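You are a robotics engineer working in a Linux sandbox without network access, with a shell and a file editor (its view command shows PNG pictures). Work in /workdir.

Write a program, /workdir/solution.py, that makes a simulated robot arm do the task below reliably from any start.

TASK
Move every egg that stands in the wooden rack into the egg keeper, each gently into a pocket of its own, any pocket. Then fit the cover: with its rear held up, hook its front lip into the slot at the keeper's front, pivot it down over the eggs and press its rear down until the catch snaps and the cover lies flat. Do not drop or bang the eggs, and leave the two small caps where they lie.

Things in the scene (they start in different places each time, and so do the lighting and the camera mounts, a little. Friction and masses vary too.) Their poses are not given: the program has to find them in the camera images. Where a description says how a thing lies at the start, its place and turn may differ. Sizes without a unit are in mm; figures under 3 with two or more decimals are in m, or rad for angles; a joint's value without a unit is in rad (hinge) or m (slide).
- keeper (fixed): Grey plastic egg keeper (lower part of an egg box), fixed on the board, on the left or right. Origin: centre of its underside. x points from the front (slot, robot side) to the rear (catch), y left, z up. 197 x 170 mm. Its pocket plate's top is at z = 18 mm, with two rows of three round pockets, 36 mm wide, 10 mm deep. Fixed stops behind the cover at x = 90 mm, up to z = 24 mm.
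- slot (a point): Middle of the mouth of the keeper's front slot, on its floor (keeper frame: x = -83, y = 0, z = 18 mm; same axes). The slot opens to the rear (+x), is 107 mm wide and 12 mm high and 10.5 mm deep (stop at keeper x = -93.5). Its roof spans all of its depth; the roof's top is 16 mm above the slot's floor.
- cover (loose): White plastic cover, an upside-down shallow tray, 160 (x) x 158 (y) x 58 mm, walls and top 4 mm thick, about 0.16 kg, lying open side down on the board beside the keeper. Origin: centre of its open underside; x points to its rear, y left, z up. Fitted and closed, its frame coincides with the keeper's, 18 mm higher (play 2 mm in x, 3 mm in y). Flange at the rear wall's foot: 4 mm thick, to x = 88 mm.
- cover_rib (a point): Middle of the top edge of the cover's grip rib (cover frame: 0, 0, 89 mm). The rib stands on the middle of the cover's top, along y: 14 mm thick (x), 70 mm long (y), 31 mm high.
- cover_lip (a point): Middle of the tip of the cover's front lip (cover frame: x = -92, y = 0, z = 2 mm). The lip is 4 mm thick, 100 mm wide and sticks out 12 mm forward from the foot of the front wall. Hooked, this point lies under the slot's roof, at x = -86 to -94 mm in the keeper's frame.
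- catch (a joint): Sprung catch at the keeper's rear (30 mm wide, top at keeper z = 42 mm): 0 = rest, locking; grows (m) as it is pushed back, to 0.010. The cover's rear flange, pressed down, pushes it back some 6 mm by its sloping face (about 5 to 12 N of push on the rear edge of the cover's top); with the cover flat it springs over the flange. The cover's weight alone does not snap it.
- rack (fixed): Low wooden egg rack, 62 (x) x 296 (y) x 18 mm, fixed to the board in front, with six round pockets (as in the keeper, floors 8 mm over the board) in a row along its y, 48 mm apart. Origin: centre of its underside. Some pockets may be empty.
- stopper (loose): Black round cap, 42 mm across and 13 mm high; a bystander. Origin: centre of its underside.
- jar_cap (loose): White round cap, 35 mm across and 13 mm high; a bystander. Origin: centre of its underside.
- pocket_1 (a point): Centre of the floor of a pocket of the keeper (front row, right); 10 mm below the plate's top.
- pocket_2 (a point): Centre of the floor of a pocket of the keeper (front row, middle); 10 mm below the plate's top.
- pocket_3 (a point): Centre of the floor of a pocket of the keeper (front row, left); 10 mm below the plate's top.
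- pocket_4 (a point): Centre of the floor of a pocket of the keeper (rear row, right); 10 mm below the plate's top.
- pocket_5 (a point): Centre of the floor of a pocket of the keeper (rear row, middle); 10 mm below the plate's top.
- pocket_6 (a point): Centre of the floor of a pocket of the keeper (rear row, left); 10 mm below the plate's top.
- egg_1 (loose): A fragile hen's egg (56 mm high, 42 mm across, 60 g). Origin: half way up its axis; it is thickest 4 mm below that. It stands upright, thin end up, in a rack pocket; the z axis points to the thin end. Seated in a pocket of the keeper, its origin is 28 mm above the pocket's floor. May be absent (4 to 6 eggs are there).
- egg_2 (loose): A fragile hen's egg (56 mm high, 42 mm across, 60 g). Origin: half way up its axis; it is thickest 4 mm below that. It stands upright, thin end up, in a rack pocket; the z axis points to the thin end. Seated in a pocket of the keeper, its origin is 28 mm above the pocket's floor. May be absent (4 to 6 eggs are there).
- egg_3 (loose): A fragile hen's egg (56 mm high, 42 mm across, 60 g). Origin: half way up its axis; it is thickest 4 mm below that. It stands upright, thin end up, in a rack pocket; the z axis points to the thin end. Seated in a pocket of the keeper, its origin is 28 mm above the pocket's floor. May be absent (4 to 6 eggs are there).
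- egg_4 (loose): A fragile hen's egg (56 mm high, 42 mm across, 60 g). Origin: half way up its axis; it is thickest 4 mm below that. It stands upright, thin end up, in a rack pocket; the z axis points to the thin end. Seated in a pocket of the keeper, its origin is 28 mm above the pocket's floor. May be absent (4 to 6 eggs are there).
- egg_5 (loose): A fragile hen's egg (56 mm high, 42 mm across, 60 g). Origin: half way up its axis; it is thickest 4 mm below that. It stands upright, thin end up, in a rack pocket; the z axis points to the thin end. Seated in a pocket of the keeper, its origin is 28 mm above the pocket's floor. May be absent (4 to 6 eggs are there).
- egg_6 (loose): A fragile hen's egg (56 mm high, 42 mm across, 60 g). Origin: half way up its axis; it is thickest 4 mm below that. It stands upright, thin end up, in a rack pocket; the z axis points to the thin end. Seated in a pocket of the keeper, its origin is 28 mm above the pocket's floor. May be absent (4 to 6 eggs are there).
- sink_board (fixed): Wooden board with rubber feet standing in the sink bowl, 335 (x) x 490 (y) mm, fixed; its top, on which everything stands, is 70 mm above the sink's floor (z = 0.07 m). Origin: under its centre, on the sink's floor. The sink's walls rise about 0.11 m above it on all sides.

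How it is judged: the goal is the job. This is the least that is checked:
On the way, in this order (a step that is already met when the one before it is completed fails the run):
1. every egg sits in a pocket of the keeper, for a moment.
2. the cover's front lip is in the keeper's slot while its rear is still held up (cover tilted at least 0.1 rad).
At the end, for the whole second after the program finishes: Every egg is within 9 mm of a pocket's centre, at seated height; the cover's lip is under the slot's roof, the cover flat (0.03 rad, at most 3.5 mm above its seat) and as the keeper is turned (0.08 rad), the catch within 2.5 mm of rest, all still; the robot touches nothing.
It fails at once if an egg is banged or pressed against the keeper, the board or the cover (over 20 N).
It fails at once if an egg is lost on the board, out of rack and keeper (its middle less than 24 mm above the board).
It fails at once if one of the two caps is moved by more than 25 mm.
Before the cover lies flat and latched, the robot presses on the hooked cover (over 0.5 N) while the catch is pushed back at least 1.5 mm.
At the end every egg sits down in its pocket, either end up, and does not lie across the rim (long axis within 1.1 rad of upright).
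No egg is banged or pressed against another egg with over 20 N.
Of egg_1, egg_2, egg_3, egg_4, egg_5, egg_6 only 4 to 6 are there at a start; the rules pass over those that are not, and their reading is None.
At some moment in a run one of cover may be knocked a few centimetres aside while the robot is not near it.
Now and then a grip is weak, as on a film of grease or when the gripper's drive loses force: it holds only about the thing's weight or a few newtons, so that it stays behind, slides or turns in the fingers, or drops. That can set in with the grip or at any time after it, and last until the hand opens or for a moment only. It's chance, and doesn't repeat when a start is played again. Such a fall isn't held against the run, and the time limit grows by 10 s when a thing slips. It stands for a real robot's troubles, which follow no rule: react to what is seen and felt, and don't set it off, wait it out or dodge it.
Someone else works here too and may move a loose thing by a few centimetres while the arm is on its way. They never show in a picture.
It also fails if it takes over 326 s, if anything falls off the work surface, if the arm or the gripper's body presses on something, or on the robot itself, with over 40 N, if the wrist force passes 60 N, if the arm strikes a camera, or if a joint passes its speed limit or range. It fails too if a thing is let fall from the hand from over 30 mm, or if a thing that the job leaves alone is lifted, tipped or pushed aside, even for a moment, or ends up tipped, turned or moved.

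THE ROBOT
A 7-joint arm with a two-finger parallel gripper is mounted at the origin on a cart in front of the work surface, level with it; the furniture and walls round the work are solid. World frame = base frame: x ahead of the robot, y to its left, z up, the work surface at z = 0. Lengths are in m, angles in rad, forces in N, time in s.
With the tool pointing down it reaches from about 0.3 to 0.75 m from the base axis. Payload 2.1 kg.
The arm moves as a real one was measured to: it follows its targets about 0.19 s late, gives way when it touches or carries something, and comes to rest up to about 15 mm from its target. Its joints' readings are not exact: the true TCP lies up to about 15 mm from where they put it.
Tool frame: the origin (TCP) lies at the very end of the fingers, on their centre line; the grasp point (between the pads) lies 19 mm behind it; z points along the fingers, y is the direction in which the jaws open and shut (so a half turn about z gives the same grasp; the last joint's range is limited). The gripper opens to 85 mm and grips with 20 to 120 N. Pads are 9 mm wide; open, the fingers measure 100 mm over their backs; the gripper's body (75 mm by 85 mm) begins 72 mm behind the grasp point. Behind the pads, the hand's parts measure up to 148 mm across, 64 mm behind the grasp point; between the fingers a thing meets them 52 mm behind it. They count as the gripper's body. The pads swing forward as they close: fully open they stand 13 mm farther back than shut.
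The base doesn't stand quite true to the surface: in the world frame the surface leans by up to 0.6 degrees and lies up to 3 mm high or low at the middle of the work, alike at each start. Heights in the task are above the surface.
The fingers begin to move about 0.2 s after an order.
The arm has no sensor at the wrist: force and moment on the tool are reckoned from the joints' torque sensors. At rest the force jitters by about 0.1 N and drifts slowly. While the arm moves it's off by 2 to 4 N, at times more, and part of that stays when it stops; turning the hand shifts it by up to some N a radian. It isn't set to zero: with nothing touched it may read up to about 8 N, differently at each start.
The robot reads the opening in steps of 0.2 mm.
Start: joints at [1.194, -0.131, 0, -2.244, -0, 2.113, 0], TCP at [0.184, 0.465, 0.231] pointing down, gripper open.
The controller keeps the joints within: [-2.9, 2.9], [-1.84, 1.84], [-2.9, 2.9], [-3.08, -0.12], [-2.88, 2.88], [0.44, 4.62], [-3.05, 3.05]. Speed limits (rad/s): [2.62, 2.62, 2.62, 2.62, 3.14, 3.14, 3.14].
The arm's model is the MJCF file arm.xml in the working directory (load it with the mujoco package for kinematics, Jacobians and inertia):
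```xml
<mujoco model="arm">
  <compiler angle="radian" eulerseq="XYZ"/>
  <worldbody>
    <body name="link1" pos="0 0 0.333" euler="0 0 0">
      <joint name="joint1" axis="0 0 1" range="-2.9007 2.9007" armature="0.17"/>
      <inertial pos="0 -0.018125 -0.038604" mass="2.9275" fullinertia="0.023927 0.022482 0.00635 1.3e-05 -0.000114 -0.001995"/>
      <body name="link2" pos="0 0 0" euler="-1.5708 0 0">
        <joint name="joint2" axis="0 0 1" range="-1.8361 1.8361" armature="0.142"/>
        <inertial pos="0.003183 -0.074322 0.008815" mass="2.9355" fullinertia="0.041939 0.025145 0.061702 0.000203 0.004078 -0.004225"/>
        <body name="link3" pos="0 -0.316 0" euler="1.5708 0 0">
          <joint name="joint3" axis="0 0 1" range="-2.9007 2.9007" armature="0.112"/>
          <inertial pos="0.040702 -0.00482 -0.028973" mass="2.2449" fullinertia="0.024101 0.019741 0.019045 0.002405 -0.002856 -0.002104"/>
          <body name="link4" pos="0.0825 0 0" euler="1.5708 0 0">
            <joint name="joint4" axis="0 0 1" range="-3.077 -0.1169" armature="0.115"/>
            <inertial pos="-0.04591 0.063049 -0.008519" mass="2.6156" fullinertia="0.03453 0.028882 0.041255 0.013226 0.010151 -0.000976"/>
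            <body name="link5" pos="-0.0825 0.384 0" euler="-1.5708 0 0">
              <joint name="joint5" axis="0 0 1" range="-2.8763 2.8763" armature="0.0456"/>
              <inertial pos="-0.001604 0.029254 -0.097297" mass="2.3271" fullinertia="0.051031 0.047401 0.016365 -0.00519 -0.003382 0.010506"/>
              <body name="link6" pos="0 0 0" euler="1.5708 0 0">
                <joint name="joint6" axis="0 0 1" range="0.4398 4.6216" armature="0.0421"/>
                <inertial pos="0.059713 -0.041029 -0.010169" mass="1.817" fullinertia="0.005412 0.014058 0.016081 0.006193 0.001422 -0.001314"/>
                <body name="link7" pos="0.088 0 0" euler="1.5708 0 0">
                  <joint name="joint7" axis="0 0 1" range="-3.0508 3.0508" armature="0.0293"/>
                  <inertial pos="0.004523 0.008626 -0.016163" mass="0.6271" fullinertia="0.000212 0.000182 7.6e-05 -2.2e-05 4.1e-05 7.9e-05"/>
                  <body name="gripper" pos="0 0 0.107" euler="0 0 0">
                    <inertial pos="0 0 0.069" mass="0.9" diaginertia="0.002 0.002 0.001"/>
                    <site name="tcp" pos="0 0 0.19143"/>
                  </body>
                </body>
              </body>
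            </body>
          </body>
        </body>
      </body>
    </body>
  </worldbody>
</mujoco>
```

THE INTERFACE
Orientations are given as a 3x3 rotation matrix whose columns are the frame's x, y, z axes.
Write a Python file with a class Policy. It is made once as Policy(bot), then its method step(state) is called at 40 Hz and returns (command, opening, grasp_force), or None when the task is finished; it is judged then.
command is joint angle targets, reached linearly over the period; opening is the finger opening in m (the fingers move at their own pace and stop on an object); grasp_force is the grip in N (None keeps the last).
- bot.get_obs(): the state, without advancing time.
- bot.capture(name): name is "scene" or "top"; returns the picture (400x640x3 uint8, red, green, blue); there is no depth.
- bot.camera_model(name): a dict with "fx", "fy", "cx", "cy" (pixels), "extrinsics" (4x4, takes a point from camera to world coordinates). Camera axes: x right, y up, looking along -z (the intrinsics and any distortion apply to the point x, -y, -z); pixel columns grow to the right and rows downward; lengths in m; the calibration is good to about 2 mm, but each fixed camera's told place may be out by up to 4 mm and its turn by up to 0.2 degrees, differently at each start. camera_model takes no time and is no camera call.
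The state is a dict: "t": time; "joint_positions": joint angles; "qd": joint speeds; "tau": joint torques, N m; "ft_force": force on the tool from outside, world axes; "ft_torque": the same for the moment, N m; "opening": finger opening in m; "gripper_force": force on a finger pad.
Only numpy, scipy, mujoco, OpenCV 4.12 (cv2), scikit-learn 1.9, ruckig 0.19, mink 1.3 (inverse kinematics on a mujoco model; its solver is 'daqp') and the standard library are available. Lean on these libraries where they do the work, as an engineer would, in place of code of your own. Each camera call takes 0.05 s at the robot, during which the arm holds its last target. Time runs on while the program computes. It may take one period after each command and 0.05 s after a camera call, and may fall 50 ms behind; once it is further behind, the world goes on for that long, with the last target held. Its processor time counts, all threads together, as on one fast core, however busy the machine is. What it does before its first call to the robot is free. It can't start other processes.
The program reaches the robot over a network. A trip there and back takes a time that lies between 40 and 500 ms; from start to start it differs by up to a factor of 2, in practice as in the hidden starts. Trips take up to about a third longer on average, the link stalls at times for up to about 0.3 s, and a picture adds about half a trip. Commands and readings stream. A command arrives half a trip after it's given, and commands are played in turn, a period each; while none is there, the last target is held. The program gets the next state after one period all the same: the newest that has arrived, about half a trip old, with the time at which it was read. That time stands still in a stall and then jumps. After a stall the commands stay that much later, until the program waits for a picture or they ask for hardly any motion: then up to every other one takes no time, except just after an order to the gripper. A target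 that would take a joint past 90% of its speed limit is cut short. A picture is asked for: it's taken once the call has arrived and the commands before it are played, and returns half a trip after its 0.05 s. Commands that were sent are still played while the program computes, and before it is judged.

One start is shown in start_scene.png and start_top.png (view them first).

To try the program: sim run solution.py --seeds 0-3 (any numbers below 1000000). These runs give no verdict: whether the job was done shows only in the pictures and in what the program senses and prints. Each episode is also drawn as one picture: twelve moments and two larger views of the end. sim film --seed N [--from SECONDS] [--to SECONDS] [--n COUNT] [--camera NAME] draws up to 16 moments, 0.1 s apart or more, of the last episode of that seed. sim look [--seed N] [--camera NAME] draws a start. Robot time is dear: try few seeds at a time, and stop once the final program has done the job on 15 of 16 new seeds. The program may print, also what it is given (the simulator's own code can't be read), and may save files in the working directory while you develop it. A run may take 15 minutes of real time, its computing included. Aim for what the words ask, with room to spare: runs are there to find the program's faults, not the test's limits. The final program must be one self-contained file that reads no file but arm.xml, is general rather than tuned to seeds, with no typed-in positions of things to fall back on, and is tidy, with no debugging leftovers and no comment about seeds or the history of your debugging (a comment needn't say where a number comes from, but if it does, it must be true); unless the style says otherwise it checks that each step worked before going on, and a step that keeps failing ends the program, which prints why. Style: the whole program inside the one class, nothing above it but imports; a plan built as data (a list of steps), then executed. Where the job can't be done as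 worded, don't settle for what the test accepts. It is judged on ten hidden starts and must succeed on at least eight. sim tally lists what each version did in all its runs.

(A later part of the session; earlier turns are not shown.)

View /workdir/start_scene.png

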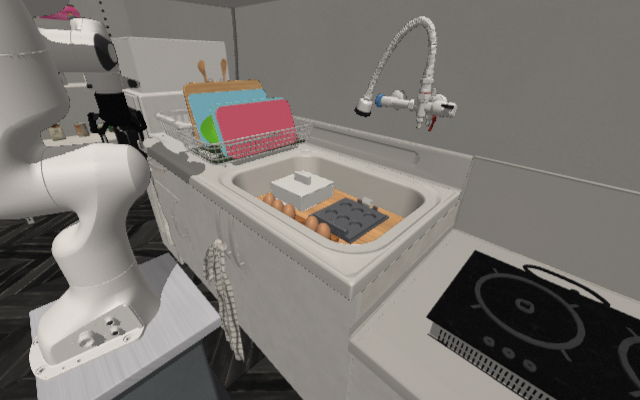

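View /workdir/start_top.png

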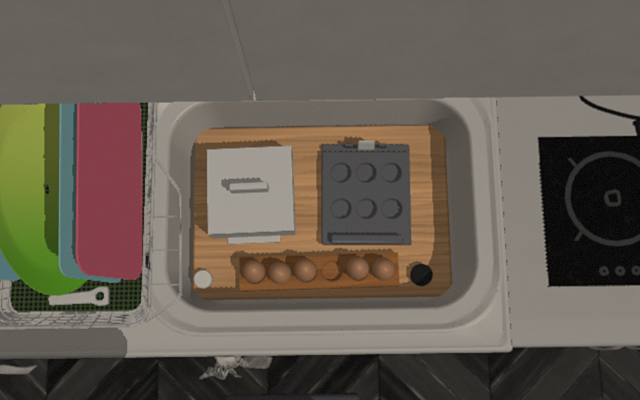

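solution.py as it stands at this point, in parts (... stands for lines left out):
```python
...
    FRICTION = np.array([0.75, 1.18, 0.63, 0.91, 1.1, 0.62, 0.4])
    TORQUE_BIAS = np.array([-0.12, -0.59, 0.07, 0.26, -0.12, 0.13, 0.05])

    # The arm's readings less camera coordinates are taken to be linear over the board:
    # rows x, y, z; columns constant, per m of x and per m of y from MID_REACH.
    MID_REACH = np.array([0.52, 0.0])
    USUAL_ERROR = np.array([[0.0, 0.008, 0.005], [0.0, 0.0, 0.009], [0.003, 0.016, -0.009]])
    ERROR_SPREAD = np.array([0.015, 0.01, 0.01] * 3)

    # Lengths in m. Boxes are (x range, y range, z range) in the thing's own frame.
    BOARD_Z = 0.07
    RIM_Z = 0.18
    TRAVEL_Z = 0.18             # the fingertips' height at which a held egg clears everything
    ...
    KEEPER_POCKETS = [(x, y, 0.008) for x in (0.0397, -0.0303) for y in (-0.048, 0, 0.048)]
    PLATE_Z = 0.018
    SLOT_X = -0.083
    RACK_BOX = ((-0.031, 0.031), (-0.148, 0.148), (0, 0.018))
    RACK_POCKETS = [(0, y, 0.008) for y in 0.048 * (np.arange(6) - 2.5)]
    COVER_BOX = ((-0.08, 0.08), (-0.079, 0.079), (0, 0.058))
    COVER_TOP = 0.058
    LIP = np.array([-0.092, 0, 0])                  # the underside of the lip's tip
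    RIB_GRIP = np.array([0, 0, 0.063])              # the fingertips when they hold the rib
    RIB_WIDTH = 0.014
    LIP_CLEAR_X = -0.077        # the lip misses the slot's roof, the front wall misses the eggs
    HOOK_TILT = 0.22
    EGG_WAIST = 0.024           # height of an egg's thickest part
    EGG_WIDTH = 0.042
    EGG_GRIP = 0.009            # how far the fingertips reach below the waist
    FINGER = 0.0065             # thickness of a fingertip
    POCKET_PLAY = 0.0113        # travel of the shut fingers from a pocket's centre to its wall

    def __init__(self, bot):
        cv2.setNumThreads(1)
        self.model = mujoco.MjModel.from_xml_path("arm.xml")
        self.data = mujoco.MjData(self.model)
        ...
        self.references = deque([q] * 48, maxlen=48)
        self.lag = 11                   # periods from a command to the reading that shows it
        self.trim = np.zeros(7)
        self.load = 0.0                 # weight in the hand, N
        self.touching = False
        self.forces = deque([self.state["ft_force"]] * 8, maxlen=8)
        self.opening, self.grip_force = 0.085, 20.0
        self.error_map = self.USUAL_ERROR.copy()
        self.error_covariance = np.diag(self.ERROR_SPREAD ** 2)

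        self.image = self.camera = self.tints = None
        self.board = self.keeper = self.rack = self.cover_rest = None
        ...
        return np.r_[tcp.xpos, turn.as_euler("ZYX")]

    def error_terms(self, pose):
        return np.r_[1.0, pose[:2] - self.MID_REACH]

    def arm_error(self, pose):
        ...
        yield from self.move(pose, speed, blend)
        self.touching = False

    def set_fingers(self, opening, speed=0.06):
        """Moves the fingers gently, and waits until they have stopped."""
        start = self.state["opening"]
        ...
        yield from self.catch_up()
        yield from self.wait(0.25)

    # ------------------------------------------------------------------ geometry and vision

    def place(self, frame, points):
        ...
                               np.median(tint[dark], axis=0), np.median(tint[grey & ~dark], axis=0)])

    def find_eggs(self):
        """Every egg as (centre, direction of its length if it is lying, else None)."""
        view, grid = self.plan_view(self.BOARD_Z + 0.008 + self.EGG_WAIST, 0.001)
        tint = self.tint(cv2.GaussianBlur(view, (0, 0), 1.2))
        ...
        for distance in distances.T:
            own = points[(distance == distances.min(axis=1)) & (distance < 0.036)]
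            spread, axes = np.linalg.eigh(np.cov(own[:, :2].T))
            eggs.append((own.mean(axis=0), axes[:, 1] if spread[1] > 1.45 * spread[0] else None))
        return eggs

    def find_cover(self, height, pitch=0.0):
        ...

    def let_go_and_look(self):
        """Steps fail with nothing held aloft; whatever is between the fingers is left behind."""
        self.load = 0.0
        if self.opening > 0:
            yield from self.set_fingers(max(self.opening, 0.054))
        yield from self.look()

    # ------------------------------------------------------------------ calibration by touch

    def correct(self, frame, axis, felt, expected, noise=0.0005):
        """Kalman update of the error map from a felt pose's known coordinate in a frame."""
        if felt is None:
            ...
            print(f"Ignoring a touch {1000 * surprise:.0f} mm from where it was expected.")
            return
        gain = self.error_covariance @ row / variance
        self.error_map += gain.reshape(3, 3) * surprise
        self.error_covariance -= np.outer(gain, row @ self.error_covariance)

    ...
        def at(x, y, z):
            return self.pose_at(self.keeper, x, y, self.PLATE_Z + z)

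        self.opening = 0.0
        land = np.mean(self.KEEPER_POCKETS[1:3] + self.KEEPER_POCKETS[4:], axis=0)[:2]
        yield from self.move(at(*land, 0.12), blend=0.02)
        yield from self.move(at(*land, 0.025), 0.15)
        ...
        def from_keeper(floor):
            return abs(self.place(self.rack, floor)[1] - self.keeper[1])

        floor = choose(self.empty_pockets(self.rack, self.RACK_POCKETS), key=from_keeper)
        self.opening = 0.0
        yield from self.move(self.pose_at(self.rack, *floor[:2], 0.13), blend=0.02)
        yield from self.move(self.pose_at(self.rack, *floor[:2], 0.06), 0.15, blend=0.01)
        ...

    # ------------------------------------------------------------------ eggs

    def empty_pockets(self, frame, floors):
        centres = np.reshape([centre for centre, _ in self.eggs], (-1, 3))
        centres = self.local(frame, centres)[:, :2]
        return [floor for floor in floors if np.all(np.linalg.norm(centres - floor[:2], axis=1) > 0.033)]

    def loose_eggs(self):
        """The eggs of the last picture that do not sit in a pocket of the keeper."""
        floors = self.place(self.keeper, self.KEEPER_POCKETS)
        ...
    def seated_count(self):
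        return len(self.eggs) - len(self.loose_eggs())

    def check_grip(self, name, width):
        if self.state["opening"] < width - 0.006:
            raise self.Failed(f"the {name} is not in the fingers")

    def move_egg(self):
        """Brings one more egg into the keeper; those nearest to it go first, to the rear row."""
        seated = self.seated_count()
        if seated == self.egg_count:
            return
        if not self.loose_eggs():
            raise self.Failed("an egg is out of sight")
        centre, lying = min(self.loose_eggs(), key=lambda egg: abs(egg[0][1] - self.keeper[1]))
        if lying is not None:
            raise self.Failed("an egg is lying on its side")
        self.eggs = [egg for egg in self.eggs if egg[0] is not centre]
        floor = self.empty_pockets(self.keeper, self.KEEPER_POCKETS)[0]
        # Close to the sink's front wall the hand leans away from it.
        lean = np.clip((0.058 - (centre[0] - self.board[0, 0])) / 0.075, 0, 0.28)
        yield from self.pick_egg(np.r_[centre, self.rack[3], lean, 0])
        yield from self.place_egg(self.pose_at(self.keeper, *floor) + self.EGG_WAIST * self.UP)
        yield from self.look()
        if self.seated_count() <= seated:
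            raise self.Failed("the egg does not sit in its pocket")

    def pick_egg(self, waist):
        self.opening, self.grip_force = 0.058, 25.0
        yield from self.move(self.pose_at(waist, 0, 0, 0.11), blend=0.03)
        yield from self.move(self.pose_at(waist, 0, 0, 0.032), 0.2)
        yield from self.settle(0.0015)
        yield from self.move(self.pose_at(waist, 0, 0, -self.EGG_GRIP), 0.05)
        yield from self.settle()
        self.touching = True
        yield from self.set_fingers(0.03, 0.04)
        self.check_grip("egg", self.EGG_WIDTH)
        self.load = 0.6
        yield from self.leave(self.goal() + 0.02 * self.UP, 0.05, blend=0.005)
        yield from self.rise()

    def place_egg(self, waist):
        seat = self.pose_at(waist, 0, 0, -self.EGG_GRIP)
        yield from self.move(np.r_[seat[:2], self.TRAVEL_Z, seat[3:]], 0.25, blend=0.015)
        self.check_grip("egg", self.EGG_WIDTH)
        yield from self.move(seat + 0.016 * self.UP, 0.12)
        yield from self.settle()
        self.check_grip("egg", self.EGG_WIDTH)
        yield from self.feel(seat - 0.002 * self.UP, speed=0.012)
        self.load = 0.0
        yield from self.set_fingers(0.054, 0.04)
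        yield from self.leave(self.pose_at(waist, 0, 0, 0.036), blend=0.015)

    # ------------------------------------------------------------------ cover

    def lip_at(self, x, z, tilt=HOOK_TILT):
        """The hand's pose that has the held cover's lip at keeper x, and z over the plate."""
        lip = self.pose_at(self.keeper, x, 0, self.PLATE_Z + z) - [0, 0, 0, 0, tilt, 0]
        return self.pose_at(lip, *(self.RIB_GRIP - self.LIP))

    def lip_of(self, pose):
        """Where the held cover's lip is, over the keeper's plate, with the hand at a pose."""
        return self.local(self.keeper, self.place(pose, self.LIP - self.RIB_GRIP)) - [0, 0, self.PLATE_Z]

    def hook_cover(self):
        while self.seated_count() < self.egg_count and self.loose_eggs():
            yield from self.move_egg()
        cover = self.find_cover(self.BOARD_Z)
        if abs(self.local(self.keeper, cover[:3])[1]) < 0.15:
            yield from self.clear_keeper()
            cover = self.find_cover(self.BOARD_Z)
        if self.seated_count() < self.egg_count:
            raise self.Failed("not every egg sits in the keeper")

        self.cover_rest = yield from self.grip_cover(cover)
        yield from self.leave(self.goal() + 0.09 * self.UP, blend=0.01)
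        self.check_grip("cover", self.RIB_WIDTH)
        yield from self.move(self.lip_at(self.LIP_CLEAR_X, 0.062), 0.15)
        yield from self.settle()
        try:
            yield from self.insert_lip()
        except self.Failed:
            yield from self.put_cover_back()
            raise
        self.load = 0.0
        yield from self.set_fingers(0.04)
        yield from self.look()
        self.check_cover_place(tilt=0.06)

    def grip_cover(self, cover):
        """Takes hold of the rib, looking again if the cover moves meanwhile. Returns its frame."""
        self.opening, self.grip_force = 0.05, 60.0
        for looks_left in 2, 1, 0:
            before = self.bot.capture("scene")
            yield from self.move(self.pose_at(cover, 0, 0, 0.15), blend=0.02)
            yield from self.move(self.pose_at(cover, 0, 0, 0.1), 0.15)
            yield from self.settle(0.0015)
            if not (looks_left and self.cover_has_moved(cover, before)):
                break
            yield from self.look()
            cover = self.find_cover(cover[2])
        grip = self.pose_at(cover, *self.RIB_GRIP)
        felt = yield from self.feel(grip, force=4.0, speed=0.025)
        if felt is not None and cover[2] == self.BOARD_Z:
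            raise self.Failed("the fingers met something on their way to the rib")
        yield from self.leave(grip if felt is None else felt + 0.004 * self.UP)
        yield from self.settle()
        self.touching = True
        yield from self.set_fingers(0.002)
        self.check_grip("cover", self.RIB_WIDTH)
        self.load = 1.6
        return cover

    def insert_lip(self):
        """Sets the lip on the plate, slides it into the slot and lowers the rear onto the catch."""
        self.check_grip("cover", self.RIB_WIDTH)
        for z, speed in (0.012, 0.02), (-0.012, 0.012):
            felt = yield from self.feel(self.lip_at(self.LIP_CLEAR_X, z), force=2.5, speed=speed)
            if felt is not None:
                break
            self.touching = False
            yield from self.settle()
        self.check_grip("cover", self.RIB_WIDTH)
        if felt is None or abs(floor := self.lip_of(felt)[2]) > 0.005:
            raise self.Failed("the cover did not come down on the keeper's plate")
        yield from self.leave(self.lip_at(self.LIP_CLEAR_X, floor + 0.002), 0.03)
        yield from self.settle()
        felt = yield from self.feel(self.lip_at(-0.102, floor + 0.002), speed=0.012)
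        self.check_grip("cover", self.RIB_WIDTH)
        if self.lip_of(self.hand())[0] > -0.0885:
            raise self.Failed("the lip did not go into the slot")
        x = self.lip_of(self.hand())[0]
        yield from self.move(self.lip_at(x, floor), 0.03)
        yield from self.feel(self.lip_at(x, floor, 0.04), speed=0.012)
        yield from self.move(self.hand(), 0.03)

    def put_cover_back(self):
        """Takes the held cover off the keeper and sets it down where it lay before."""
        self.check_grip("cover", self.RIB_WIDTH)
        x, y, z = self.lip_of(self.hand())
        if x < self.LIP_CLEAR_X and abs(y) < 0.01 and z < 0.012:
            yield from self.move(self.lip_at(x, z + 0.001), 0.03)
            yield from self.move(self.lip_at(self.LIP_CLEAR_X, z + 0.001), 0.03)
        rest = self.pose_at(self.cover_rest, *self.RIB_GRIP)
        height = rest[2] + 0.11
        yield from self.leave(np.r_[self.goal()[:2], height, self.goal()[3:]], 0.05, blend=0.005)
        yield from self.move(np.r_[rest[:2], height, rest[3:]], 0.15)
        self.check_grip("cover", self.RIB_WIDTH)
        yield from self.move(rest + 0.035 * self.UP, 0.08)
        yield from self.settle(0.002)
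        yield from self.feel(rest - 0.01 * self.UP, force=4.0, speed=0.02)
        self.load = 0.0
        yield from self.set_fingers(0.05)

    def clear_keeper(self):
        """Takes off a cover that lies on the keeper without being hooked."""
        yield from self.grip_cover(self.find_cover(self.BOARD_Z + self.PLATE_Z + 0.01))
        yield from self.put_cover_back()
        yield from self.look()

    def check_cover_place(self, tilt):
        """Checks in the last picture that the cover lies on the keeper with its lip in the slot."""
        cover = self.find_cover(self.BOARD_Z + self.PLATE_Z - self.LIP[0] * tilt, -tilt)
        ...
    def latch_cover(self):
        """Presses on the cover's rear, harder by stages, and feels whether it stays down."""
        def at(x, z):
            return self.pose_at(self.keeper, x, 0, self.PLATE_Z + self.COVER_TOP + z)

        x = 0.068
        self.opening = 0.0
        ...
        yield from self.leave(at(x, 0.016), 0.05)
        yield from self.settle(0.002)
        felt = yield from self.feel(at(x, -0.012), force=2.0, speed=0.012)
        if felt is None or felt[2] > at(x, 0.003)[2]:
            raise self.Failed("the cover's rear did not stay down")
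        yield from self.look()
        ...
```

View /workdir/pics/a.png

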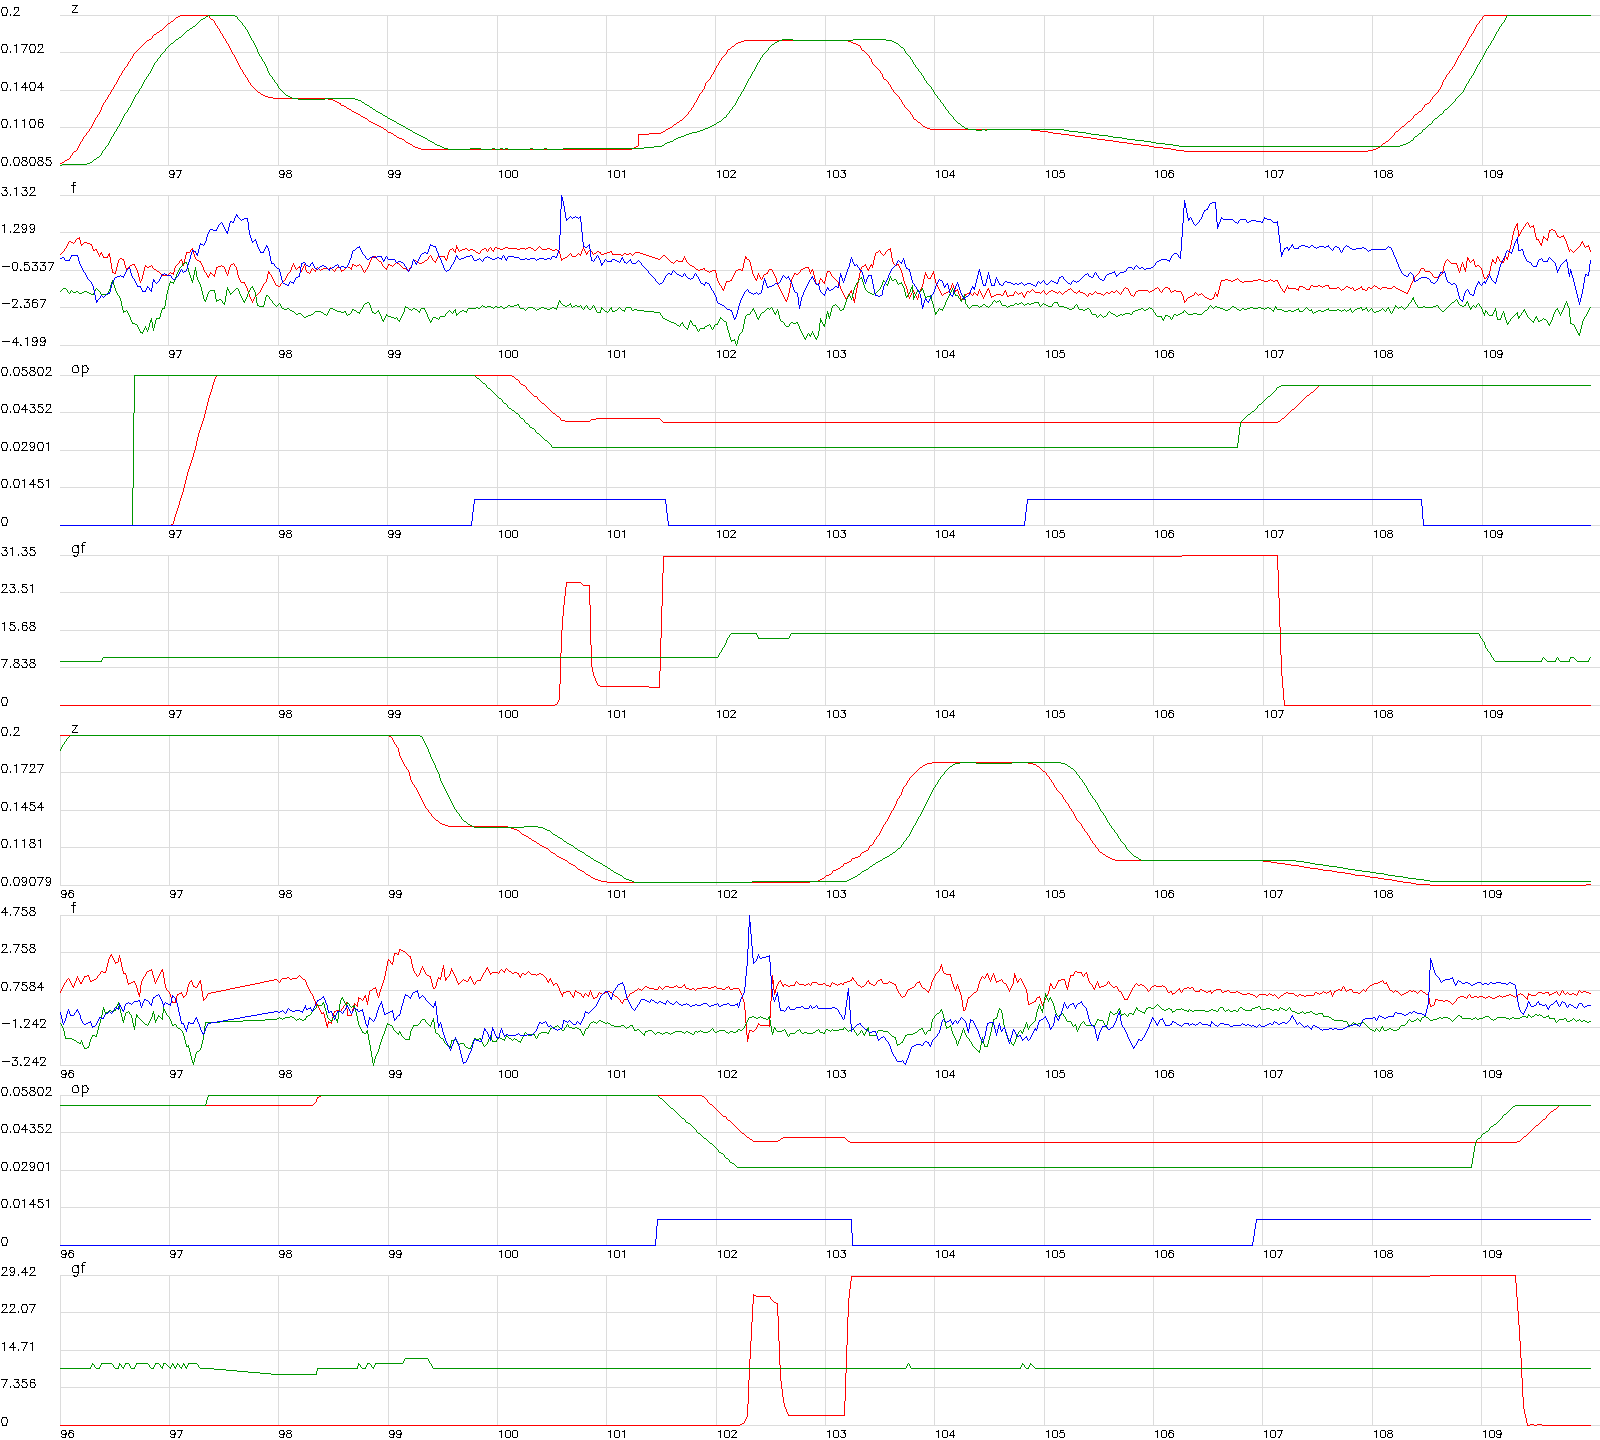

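```bash
cd /workdir; python - <<'E'
s=open('solution.py').read()
def rep(a,b,n=None):
    global s
    assert a in s,a
    s=s.replace(a,b)
def between(a,b,new):
    global s
    i=s.index(a);j=s.index(b,i) if b else len(s);s=s[:i]+new+s[j:]
between("    # The arm's readings less","\n    # Lengths in m",'''    # The arm's readings less camera coordinates are taken to be bilinear over the board:
    # rows x, y, z; columns 1, x, y and xy, counted from MID_REACH.
    MID_REACH = np.array([0.52, 0.0])
    USUAL_ERROR = np.array([[0.0, 0.01, 0.005, 0.0], [0.0, 0.003, 0.013, 0.04], [0.003, 0.017, -0.01, 0.0]])
    ERROR_SPREAD = np.array([0.015, 0.01, 0.01, 0.01] * 3)
''')
rep("        return np.r_[1.0, pose[:2] - self.MID_REACH]","        x, y = pose[:2] - self.MID_REACH\n        return np.array([1.0, x, y, x * y])")
rep("gain.reshape(3, 3)","gain.reshape(3, -1)")
rep('''        self.error_map = self.USUAL_ERROR.copy()
        self.error_covariance = np.diag(self.ERROR_SPREAD ** 2)
''','''        self.reset_calibration()
''')
rep("    def correct(self,",'''    def reset_calibration(self):
        self.error_map = self.USUAL_ERROR.copy()
        self.error_covariance = np.diag(self.ERROR_SPREAD ** 2)

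    def correct(self,''')
rep("        self.opening = 0.0\n        land","        self.reset_calibration()\n        self.opening = 0.0\n        land")
rep("    RIB_WIDTH = 0.014\n","")
rep("    EGG_WIDTH = 0.042\n","    EGG_RADIUS = 0.021\n")
rep("    RACK_BOX =","    SLOT_BOX = ((-0.098, -0.083), (-0.065, 0.065), (0, 0.034))\n    CATCH_BOX = ((0.08, 0.1), (-0.015, 0.015), (0, 0.042))\n    RACK_BOX =")
rep("    COVER_TOP =","    RIB_BOX = ((-0.007, 0.007), (-0.035, 0.035), (0, 0.089))\n    COVER_TOP =")
rep("\n    def __init__",'''    # Half sizes of the hand, opened for an egg, at heights over its tips: (x, y, z).
    HAND_SECTIONS = [(0.036, 0.0045, 0.004), (0.036, 0.0045, 0.03), (0.05, 0.014, 0.045),
                     (0.072, 0.02, 0.083), (0.043, 0.038, 0.091), (0.05, 0.05, 0.2)]

    def __init__''')
rep('''"""Every egg as (centre, direction of its length if it is lying, else None)."""''','''"""Every egg as (centre, the way its thin end points if it is lying, else None)."""''')
rep('''            eggs.append((own.mean(axis=0), axes[:, 1] if spread[1] > 1.45 * spread[0] else None))
''','''            centre = own.mean(axis=0)
            skew = np.mean(((own - centre)[:, :2] @ axes[:, 1]) ** 3)
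            eggs.append((centre, axes[:, 1] * np.copysign(1, skew) if spread[1] > 1.45 * spread[0] else None))
''')
between("    def check_grip(","    # ------------------------------------------------------------------ cover",'''    def move_egg(self):
        """Brings one more egg into the keeper; those nearest to it go first, to the rear row."""
        seated = self.seated_count()
        if seated == self.egg_count:
            return
        pick, place = self.choose_egg_move()
        yield from self.pick_egg(pick)
        yield from self.place_egg(place)
        yield from self.look()
        if self.seated_count() <= seated:
            raise self.Failed("the egg does not sit in its pocket")

    def choose_egg_move(self):
        """The hand's turn and the egg's waist, as one pose, for picking and for placing."""
        loose = sorted(self.loose_eggs(), key=lambda egg: (egg[1] is None, abs(egg[0][1] - self.keeper[1])))
        for centre, lying in loose:
            others = [other for other, _ in self.eggs if other is not centre]
            places = [self.pose_at(self.keeper, *floor) + self.EGG_WAIST * self.UP
                      for floor in self.empty_pockets(self.keeper, self.KEEPER_POCKETS, others)]
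            if lying is None and places:
                # Close to the sink's front wall the hand leans away from it.
                lean = np.clip((0.058 - (centre[0] - self.board[0, 0])) / 0.075, 0, 0.28)
                return np.r_[centre, self.rack[3], lean, 0], places[0]
            if lying is not None and (move := self.righting_move(centre, lying, places, others)):
                return move
        raise self.Failed("a fallen egg is out of reach" if loose else "an egg is out of sight")

    def righting_move(self, centre, thin_end, places, others):
        """Stands a fallen egg up: the hand takes it rolled one way and places it rolled the other."""
        cover = self.find_cover(self.BOARD_Z)
        supports = [(self.keeper, self.KEEPER_BOX), (self.rack, self.RACK_BOX), (cover, self.COVER_BOX)]
        solids = supports + [(self.keeper, self.SLOT_BOX), (self.keeper, self.CATCH_BOX), (cover, self.RIB_BOX)]
        under = centre * [1, 1, 0] + [0, 0, self.BOARD_Z + 0.001]
        height = max([box[2][1] for frame, box in supports if self.box_distance(frame, box, under) < 0], default=0)
        floors = np.r_[self.place(self.keeper, self.KEEPER_POCKETS), self.place(self.rack, self.RACK_POCKETS)]
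        if np.linalg.norm((floors - centre)[:, :2], axis=1).min() < 0.012:
            height -= 0.005
        centre = self.unproject(self.camera, self.project(self.camera, centre), self.BOARD_Z + height + self.EGG_RADIUS)

        rolls = np.linspace(-0.8, 0.8, 9)
        across = (np.arctan2(-thin_end[0], thin_end[1]) + 2.4) % np.pi - 2.4
        picks = [np.r_[centre, across + skew, 0, roll] for skew in (0, -0.3, 0.3) for roll in rolls]
        places = [np.r_[place[:5], roll] for place in places for roll in rolls]
        picks, places = ([pose for pose in poses if self.hand_fits(pose, solids, others)] for poses in (picks, places))

        def merit(move):
            pick, place = move
            swing = place[5] - pick[5]
            thin_end_up = swing * (thin_end @ self.turn(pick[3:])[:2, 1]) > 0
            return min(abs(swing), 1.4) + 0.3 * thin_end_up - abs(pick[3] - across) - 0.1 * place[5] ** 2

        moves = [move for move in itertools.product(picks, places) if abs(move[1][5] - move[0][5]) > 0.7]
        return max(moves, key=merit, default=None)

    def box_distance(self, frame, box, points):
        low, high = np.transpose(box)
        points = self.local(frame, points)
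        return np.maximum(low - points, points - high).max(axis=-1)

    def hand_fits(self, waist, solids, eggs):
        """Whether the hand can reach round an egg's waist, along its own axis, without a collision."""
        corners = np.array([(i * x, j * y, z - self.EGG_GRIP + back) for x, y, z in self.HAND_SECTIONS
                            for i in (-1, -0.8, 0, 0.8, 1) for j in (-1, 0, 1) for back in (0, 0.012, 0.024)
                            if i or z > 0.08])
        points = self.place(waist, corners)
        low, high = self.board[:, :2]
        in_sink = np.all((points[:, :2] > low - 0.015) & (points[:, :2] < high + 0.015), axis=1)
        wrist = self.place(waist, [0, 0, 0.29])
        return (np.all(points[:, 2] > np.where(in_sink, self.BOARD_Z + 0.008, self.RIM_Z + 0.005))
                and all(self.box_distance(*solid, points).min() > 0.001 for solid in solids)
                and all(np.linalg.norm((points - egg) / [1, 1, 1.45], axis=1).min() > 0.023 for egg in eggs)
                and np.all(wrist[:2] < high - [0.03, 0.07])                     # tap and dish rack
                and np.hypot(*wrist[:2]) > np.hypot(*waist[:2]) - 0.12)         # wrist singularity

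    def pick_egg(self, waist):
        self.opening, self.grip_force = 0.058, 25.0
        above = self.pose_at(waist, 0, 0, 0.032)
        yield from self.move(np.r_[above[:2], self.RIM_Z + 0.03, above[3:]], blend=0.03)
        yield from self.move(above, 0.2)
        yield from self.settle(0.0015)
        yield from self.move(self.pose_at(waist, 0, 0, -self.EGG_GRIP), 0.05)
        yield from self.settle()
        yield from self.grip("egg", 0.022, weight=0.6)
        yield from self.leave(self.goal() + 0.02 * self.UP, 0.05, blend=0.005)
        yield from self.rise()

    def place_egg(self, waist):
        seat = self.pose_at(waist, 0, 0, -self.EGG_GRIP)
        yield from self.move(np.r_[seat[:2], self.TRAVEL_Z, self.keeper[3:]], 0.25, blend=0.015)
        if seat[5]:
            yield from self.move(np.r_[seat[:2], self.TRAVEL_Z, seat[3:]], 0.1)
        self.check_grip("egg")
        # An egg that has slid hangs lower, and by its thinner part.
        margin = 0.02 + 6 * np.clip(0.039 - self.state["opening"], 0, 0.005)
        yield from self.move(seat + margin * self.UP, 0.12)
        yield from self.settle()
        self.check_grip("egg")
        yield from self.feel(seat - 0.002 * self.UP, speed=0.012)
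        yield from self.release(0.054)
        yield from self.leave(self.pose_at(waist, 0, 0, 0.036), blend=0.015)

''')
between("    def empty_pockets","    def loose_eggs",'''    def empty_pockets(self, frame, floors, centres):
        centres = self.local(frame, np.reshape(centres, (-1, 3)))[:, :2]
        return [floor for floor in floors if np.all(np.linalg.norm(centres - floor[:2], axis=1) > 0.036)]

''')
rep("        floor = choose(self.empty_pockets(self.rack, self.RACK_POCKETS), key=from_keeper)\n",'''        empty = self.empty_pockets(self.rack, self.RACK_POCKETS, [centre for centre, _ in self.eggs])
        if not empty:
            raise self.Failed("no pocket of the rack is empty")
        floor = choose(empty, key=from_keeper)
''')
between("    def set_fingers(","    # ------------------------------------------------------------------ geometry",'''    def set_fingers(self, opening):
        """Moves the fingers gently, and waits until they have stopped."""
        start = self.state["opening"]
        for self.opening in np.linspace(start, opening, int(abs(opening - start) / 0.045 / self.DT) + 2):
            yield
        yield from self.catch_up()
        yield from self.wait(0.25)

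    def grip(self, name, opening, weight):
        self.touching = True
        yield from self.set_fingers(opening)
        self.check_grip(name)
        if self.state["gripper_force"] < 0.4 * self.grip_force:
            raise self.Failed(f"the grip on the {name} is weak")
        self.load = weight

    def check_grip(self, name):
        if self.state["opening"] < self.opening + 0.004:
            raise self.Failed(f"the {name} is not in the fingers")

    def release(self, opening):
        self.load = 0.0
        yield from self.set_fingers(opening)

''')
rep('self.check_grip("cover", self.RIB_WIDTH)','self.check_grip("cover")')
rep('''        self.load = 0.0
        if self.opening > 0:
            yield from self.set_fingers(max(self.opening, 0.054))''','''        if self.opening > 0:
            yield from self.release(max(self.opening, 0.054))''')
rep("        self.load = 0.0\n        yield from self.set_fingers(0.04)","        yield from self.release(0.04)")
rep("        self.load = 0.0\n        yield from self.set_fingers(0.05)","        yield from self.release(0.05)")
between("    def lip_at(","    def lip_of",'''    def lip_at(self, x, y, z, tilt=HOOK_TILT):
        """The hand's pose that has the held cover's lip at keeper x and y, and z over the plate."""
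        lip = self.pose_at(self.keeper, x, y, self.PLATE_Z + z) - [0, 0, 0, 0, tilt, 0]
        return self.pose_at(lip, *(self.RIB_GRIP - self.LIP))

''')
between("    def hook_cover(","    def check_cover_place",'''    def hook_cover(self):
        if abs(self.local(self.keeper, self.find_cover(self.BOARD_Z)[:3])[1]) < 0.15:
            yield from self.clear_keeper()
        while self.seated_count() < self.egg_count:
            yield from self.move_egg()
        yield from self.grip_cover(self.BOARD_Z, search=0.0)
        yield from self.leave(self.goal() + 0.1 * self.UP, blend=0.01)
        self.check_grip("cover")
        yield from self.move(self.lip_at(self.LIP_CLEAR_X, 0, 0.075), 0.15)
        yield from self.settle()
        try:
            floor = yield from self.lower_lip()
            x, y = yield from self.insert_lip(floor)
        except self.Failed:
            yield from self.put_cover_back()
            raise
        # Pivot about the lip until the rear rests on the catch.
        yield from self.move(self.lip_at(x, y, floor), 0.03)
        yield from self.feel(self.lip_at(x, y, floor, tilt=0.04), speed=0.012)
        yield from self.move(self.hand(), 0.03)
        yield from self.release(0.04)
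        yield from self.look()
        self.check_cover_place(tilt=0.06)

    def grip_cover(self, height, search):
        """Takes hold of the rib, looking again if the cover moves while the hand is on its way.

        The fingers go down until they touch the cover, or to `search` below the usual grip.
        """
        self.opening, self.grip_force = 0.05, 60.0
        for looks_left in 2, 1, 0:
            cover = self.find_cover(height)
            before = self.bot.capture("scene")
            yield from self.move(self.pose_at(cover, 0, 0, 0.15), blend=0.02)
            yield from self.move(self.pose_at(cover, 0, 0, 0.1), 0.15)
            yield from self.settle(0.0015)
            if not (looks_left and self.cover_has_moved(cover, before)):
                break
            yield from self.look()
        grip = self.pose_at(cover, *self.RIB_GRIP) - search * self.UP
        felt = yield from self.feel(grip, force=4.0, speed=0.025)
        yield from self.leave(grip if felt is None else felt + 0.005 * self.UP)
        yield from self.settle()
        yield from self.grip("cover", 0.002, weight=1.6)

    def lower_lip(self):
        """Lowers the tilted cover over the eggs. Returns the lip's height when it meets the plate."""
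        for z, speed in (0.012, 0.022), (-0.012, 0.012):
            self.check_grip("cover")
            felt = yield from self.feel(self.lip_at(self.LIP_CLEAR_X, 0, z), force=2.5, speed=speed)
            if felt is not None:
                break
            self.touching = False
            yield from self.settle()
        if felt is None or abs(self.lip_of(felt)[2] + 0.001) > 0.005:
            raise self.Failed("the cover did not come down on the keeper's plate")
        return self.lip_of(felt)[2]

    def insert_lip(self, floor):
        """Slides the lip forwards to the slot's stop. Returns its x and y there."""
        for y in 0, 0.003, -0.003:
            yield from self.leave(self.lip_at(self.LIP_CLEAR_X, y, floor + 0.002), 0.03)
            yield from self.settle()
            yield from self.feel(self.lip_at(-0.102, y, floor + 0.002), speed=0.012)
            self.check_grip("cover")
            x = self.lip_of(self.hand())[0]
            if x < -0.0885:
                return x, y
        raise self.Failed("the lip did not go into the slot")

    def put_cover_back(self):
        """Takes the held cover off the keeper and sets it down where it lay at the start."""
        self.check_grip("cover")
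        x, y, z = self.lip_of(self.hand())
        if x < self.LIP_CLEAR_X - 0.002 and abs(y) < 0.01 and z < 0.008:
            yield from self.move(self.lip_at(x, y, z + 0.001), 0.03)
            yield from self.move(self.lip_at(self.LIP_CLEAR_X, y, z + 0.001), 0.03)
        rest = self.pose_at(self.cover_rest, *self.RIB_GRIP)
        height = rest[2] + 0.12
        yield from self.leave(np.r_[self.goal()[:2], height, self.goal()[3:]], 0.05, blend=0.005)
        yield from self.move(np.r_[rest[:2], height, rest[3:]], 0.15)
        self.check_grip("cover")
        yield from self.move(rest + 0.035 * self.UP, 0.08)
        yield from self.settle(0.002)
        yield from self.feel(rest - 0.01 * self.UP, force=4.0, speed=0.02)
        yield from self.release(0.05)

    def clear_keeper(self):
        """Takes off a cover that has come to lie on the keeper."""
        yield from self.grip_cover(self.BOARD_Z + self.PLATE_Z + 0.015, search=0.025)
        yield from self.put_cover_back()
        yield from self.look()

''')
rep('''            return self.pose_at(self.keeper, x, 0, self.PLATE_Z + self.COVER_TOP + z)
''','''            """Leaning back keeps the wrist away from the tap."""
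            return self.pose_at(self.keeper, x, 0, self.PLATE_Z + self.COVER_TOP + z) - [0, 0, 0, 0, 0.12, 0]
''')
rep("at(x, 0.003)[2]","at(x, 0.0035)[2]")
open('solution.py','w').write(s)
E
cat > exp3.py <<'E'
    # dev only: put one egg down on its side / drop it, then let the normal step recover it
    def make_plan(s):
        return [("go",s.go_to_sink,1),("touch",s.touch_keeper,1),("egg",s.move_egg,1),("drop",lambda:s.drop(0),1),("egg",s.move_egg,3),("drop",lambda:s.drop(1),1),("egg",s.move_egg,3)]
    def drop(s,k):
        pick,place=s.choose_egg_move();yield from s.pick_egg(pick)
        p=s.pose_at(s.keeper,*[(0.0,-.02,.065),(-.035,.025,.06)][k])
        yield from s.move(np.r_[p[:2],.18,p[3:]],.2);p[5]=-.7*np.sign(s.keeper[1]+.09)*-1
        yield from s.move(np.r_[p[:2],.18,p[3:]],.2);yield from s.move(p,.1);yield from s.settle();yield from s.release(.06);yield from s.wait(1.5);yield from s.look()
    def choose_egg_move(s):
        print('%.1f'%s.state['t'],[(np.round(1000*s.local(s.keeper,c)[:2],1).tolist(),l) for c,l in s.eggs if c[0]>.48 or l is not None],len(s.eggs))
        r=super().choose_egg_move();print('   ',r);return r
    def dump(s):
        print([(np.round(1000*s.local(s.keeper,c)[:2],1).tolist(),l) for c,l in s.eggs if c[0]>.48]);super().dump()
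E
cat solution.py devtail.py exp3.py > dev.py; time sim run dev.py --seeds 7,8,9
```

```text
seed 7: stopped at 108.64 s: the program stopped with an error, or used up its computing time (108.64 s, 2.71 s of it while the program computed)
  peaks (forces smoothed over 0.04 s; joint_speed as a share of its limit): {'wrist_N': 9.83, 'joint_speed': 0.6}; upsets: ['cover knocked at 12.3 s']
  printed:
    Traceback (most recent call last):
      File "/workdir/dev.py", line 861, in step
        if r is None or (st['t']>322 and not hasattr(s,'dd')): s.dd=1;s.dump()
                                                                      ~~~~~~^^
      File "/workdir/dev.py", line 891, in dump
        print([(np.round(1000*s.local(s.keeper,c)[:2],1).tolist(),l) for c,l in s.eggs if c[0]>.48]);super().dump()
                                                                                                     ^^^^^^^^^^^^
    AttributeError: 'super' object has no attribute 'dump'
    27.9 [] 5
        (array([ 0.4548,  0.0228,  0.102 , -0.0235,  0.    ,  0.    ]), array([ 0.6405,  0.0066,  0.102 , -0.0514,  0.    ,  0.    ]))
    42.6 [([38.6, -46.3], None)] 5
        (array([ 0.4574, -0.0258,  0.102 , -0.0235,  0.    ,  0.    ]), array([ 0.643 ,  0.0545,  0.102 , -0.0514,  0.    ,  0.    ]))
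    59.2 [([-28.7, -46.6], array([-0.2587, -0.966 ])), ([38.7, -47.6], None)] 5
        (array([ 0.5718,  0.0114,  0.104 , -0.2617,  0.    ,  0.8   ]), array([ 0.5706,  0.0102,  0.102 , -0.0514,  0.    , -0.2   ]))
    75.5 [([-29.6, -50.8], None), ([38.7, -47.6], None)] 5
        (array([ 0.4558, -0.0729,  0.102 , -0.0235,  0.    ,  0.    ]), array([ 0.643 ,  0.0545,  0.102 , -0.0514,  0.    ,  0.    ]))
    92.3 [([-28.6, 1.0], array([ 0.0236, -0.9997])), ([-29.1, -49.8], array([0.0252, 0.9997])), ([38.7, -47.7], None)] 5
        (array([0.5744, 0.0589, 0.104 , 0.0236, 0.    , 0.8   ]), array([ 0.643 ,  0.0545,  0.102 , -0.0514,  0.    ,  0.    ]))
    Done: 5 eggs are in the keeper and the cover is latched.
    [([40.1, -2.4], None), ([-29.7, -50.8], None), ([38.8, -47.2], None)]
seed 8: stopped at 61.80 s: the program stopped with an error, or used up its computing time (61.8 s, 2.52 s of it while the program computed)
  peaks (forces smoothed over 0.04 s; joint_speed as a share of its limit): {'wrist_N': 8.04, 'joint_speed': 0.6}; upsets: ['cover was moved 16 mm at 5.3 s', 'cover knocked at 24.7 s']
  printed:
    Traceback (most recent call last):
      File "/workdir/dev.py", line 861, in step
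        if r is None or (st['t']>322 and not hasattr(s,'dd')): s.dd=1;s.dump()
                                                                      ~~~~~~^^
      File "/workdir/dev.py", line 891, in dump
        print([(np.round(1000*s.local(s.keeper,c)[:2],1).tolist(),l) for c,l in s.eggs if c[0]>.48]);super().dump()
                                                                                                     ^^^^^^^^^^^^
    AttributeError: 'super' object has no attribute 'dump'
    26.1 [] 6
        (array([ 0.4339, -0.1383,  0.102 , -0.0405,  0.1323,  0.    ]), array([ 0.6292, -0.1984,  0.102 ,  0.0571,  0.    ,  0.    ]))
    41.3 [([40.5, -47.1], None)] 6
        (array([ 0.432 , -0.1863,  0.102 , -0.0405,  0.1577,  0.    ]), array([ 0.6265, -0.1504,  0.102 ,  0.0571,  0.    ,  0.    ]))
    57.5 [([1.4, 18.2], array([-0.3653,  0.9309])), ([40.4, -47.3], None)] 6
    57 s: could not egg: the cover was not found in the picture.
    58.7 [([1.4, 18.2], array([-0.3681,  0.9298])), ([40.4, -47.3], None)] 6
    59 s: could not egg: the cover was not found in the picture.
    60.2 [([1.4, 18.2], array([-0.3665,  0.9304])), ([40.4, -47.2], None)] 6
    60 s: could not egg: the cover was not found in the picture.
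    Giving up: could not egg in 3 tries.
    [([1.4, 18.2], array([-0.3665,  0.9304])), ([40.4, -47.3], None)]
seed 9: stopped at 126.57 s: the program stopped with an error, or used up its computing time (126.57 s, 2.43 s of it while the program computed)
  peaks (forces smoothed over 0.04 s; joint_speed as a share of its limit): {'wrist_N': 10.36, 'joint_speed': 0.6}; upsets: ['cover knocked at 41.5 s', 'cover was moved 22 mm at 43.7 s']
  printed:
    Traceback (most recent call last):
      File "/workdir/dev.py", line 861, in step
        if r is None or (st['t']>322 and not hasattr(s,'dd')): s.dd=1;s.dump()
                                                                      ~~~~~~^^
      File "/workdir/dev.py", line 891, in dump
        print([(np.round(1000*s.local(s.keeper,c)[:2],1).tolist(),l) for c,l in s.eggs if c[0]>.48]);super().dump()
                                                                                                     ^^^^^^^^^^^^
    AttributeError: 'super' object has no attribute 'dump'
    25.9 [] 4
        (array([ 0.4604,  0.0251,  0.102 , -0.0598,  0.    ,  0.    ]), array([0.6541, 0.0028, 0.102 , 0.0542, 0.    , 0.    ]))
    40.5 [([41.4, -44.4], None)] 4
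        (array([ 0.4559, -0.0725,  0.102 , -0.0598,  0.    ,  0.    ]), array([0.6515, 0.0507, 0.102 , 0.0542, 0.    , 0.    ]))
    55.7 [([-4.2, -54.4], array([-0.2316, -0.9728])), ([38.9, -45.2], None)] 4
        (array([ 0.609 , -0.0064,  0.109 , -0.5337,  0.    ,  0.8   ]), array([ 0.5842, -0.001 ,  0.102 ,  0.0542,  0.    , -0.2   ]))
    73 s: could not egg: the egg does not sit in its pocket.
    74.0 [([-28.0, -50.5], array([ 0.6941, -0.7199])), ([39.3, -45.2], None)] 4
        (array([ 0.5863, -0.0035,  0.104 , -2.3744,  0.    , -0.4   ]), array([0.6515, 0.0507, 0.102 , 0.0542, 0.    , 0.8   ]))
    94.3 [([42.5, -1.9], None), ([39.0, -45.1], None)] 4
        (array([ 0.4477, -0.1663,  0.102 , -0.0598,  0.0328,  0.    ]), array([0.6489, 0.0987, 0.102 , 0.0542, 0.    , 0.    ]))
    110.6 [([42.6, -1.9], None), ([-30.0, -1.3], array([-0.1946, -0.9809])), ([39.1, -45.1], None)] 4
        (array([ 0.5816,  0.0455,  0.104 , -0.1958,  0.    ,  0.8   ]), array([ 0.5842, -0.001 ,  0.102 ,  0.0542,  0.    , -0.2   ]))
    Done: 4 eggs are in the keeper and the cover is latched.
    [([42.6, -2.0], None), ([-30.2, -50.5], None), ([39.1, -45.1], None)]
seed 7 drawn, picture: /workdir/pics/film_24_7.png
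seed 8 drawn, picture: /workdir/pics/film_24_8.png
seed 9 drawn, picture: /workdir/pics/film_24_9.png
3 run

real	13m23.649s
user	0m0.058s
sys	0m0.020s
```

View /workdir/pics/film_24_8.png

View /workdir/pics/film_24_7.png

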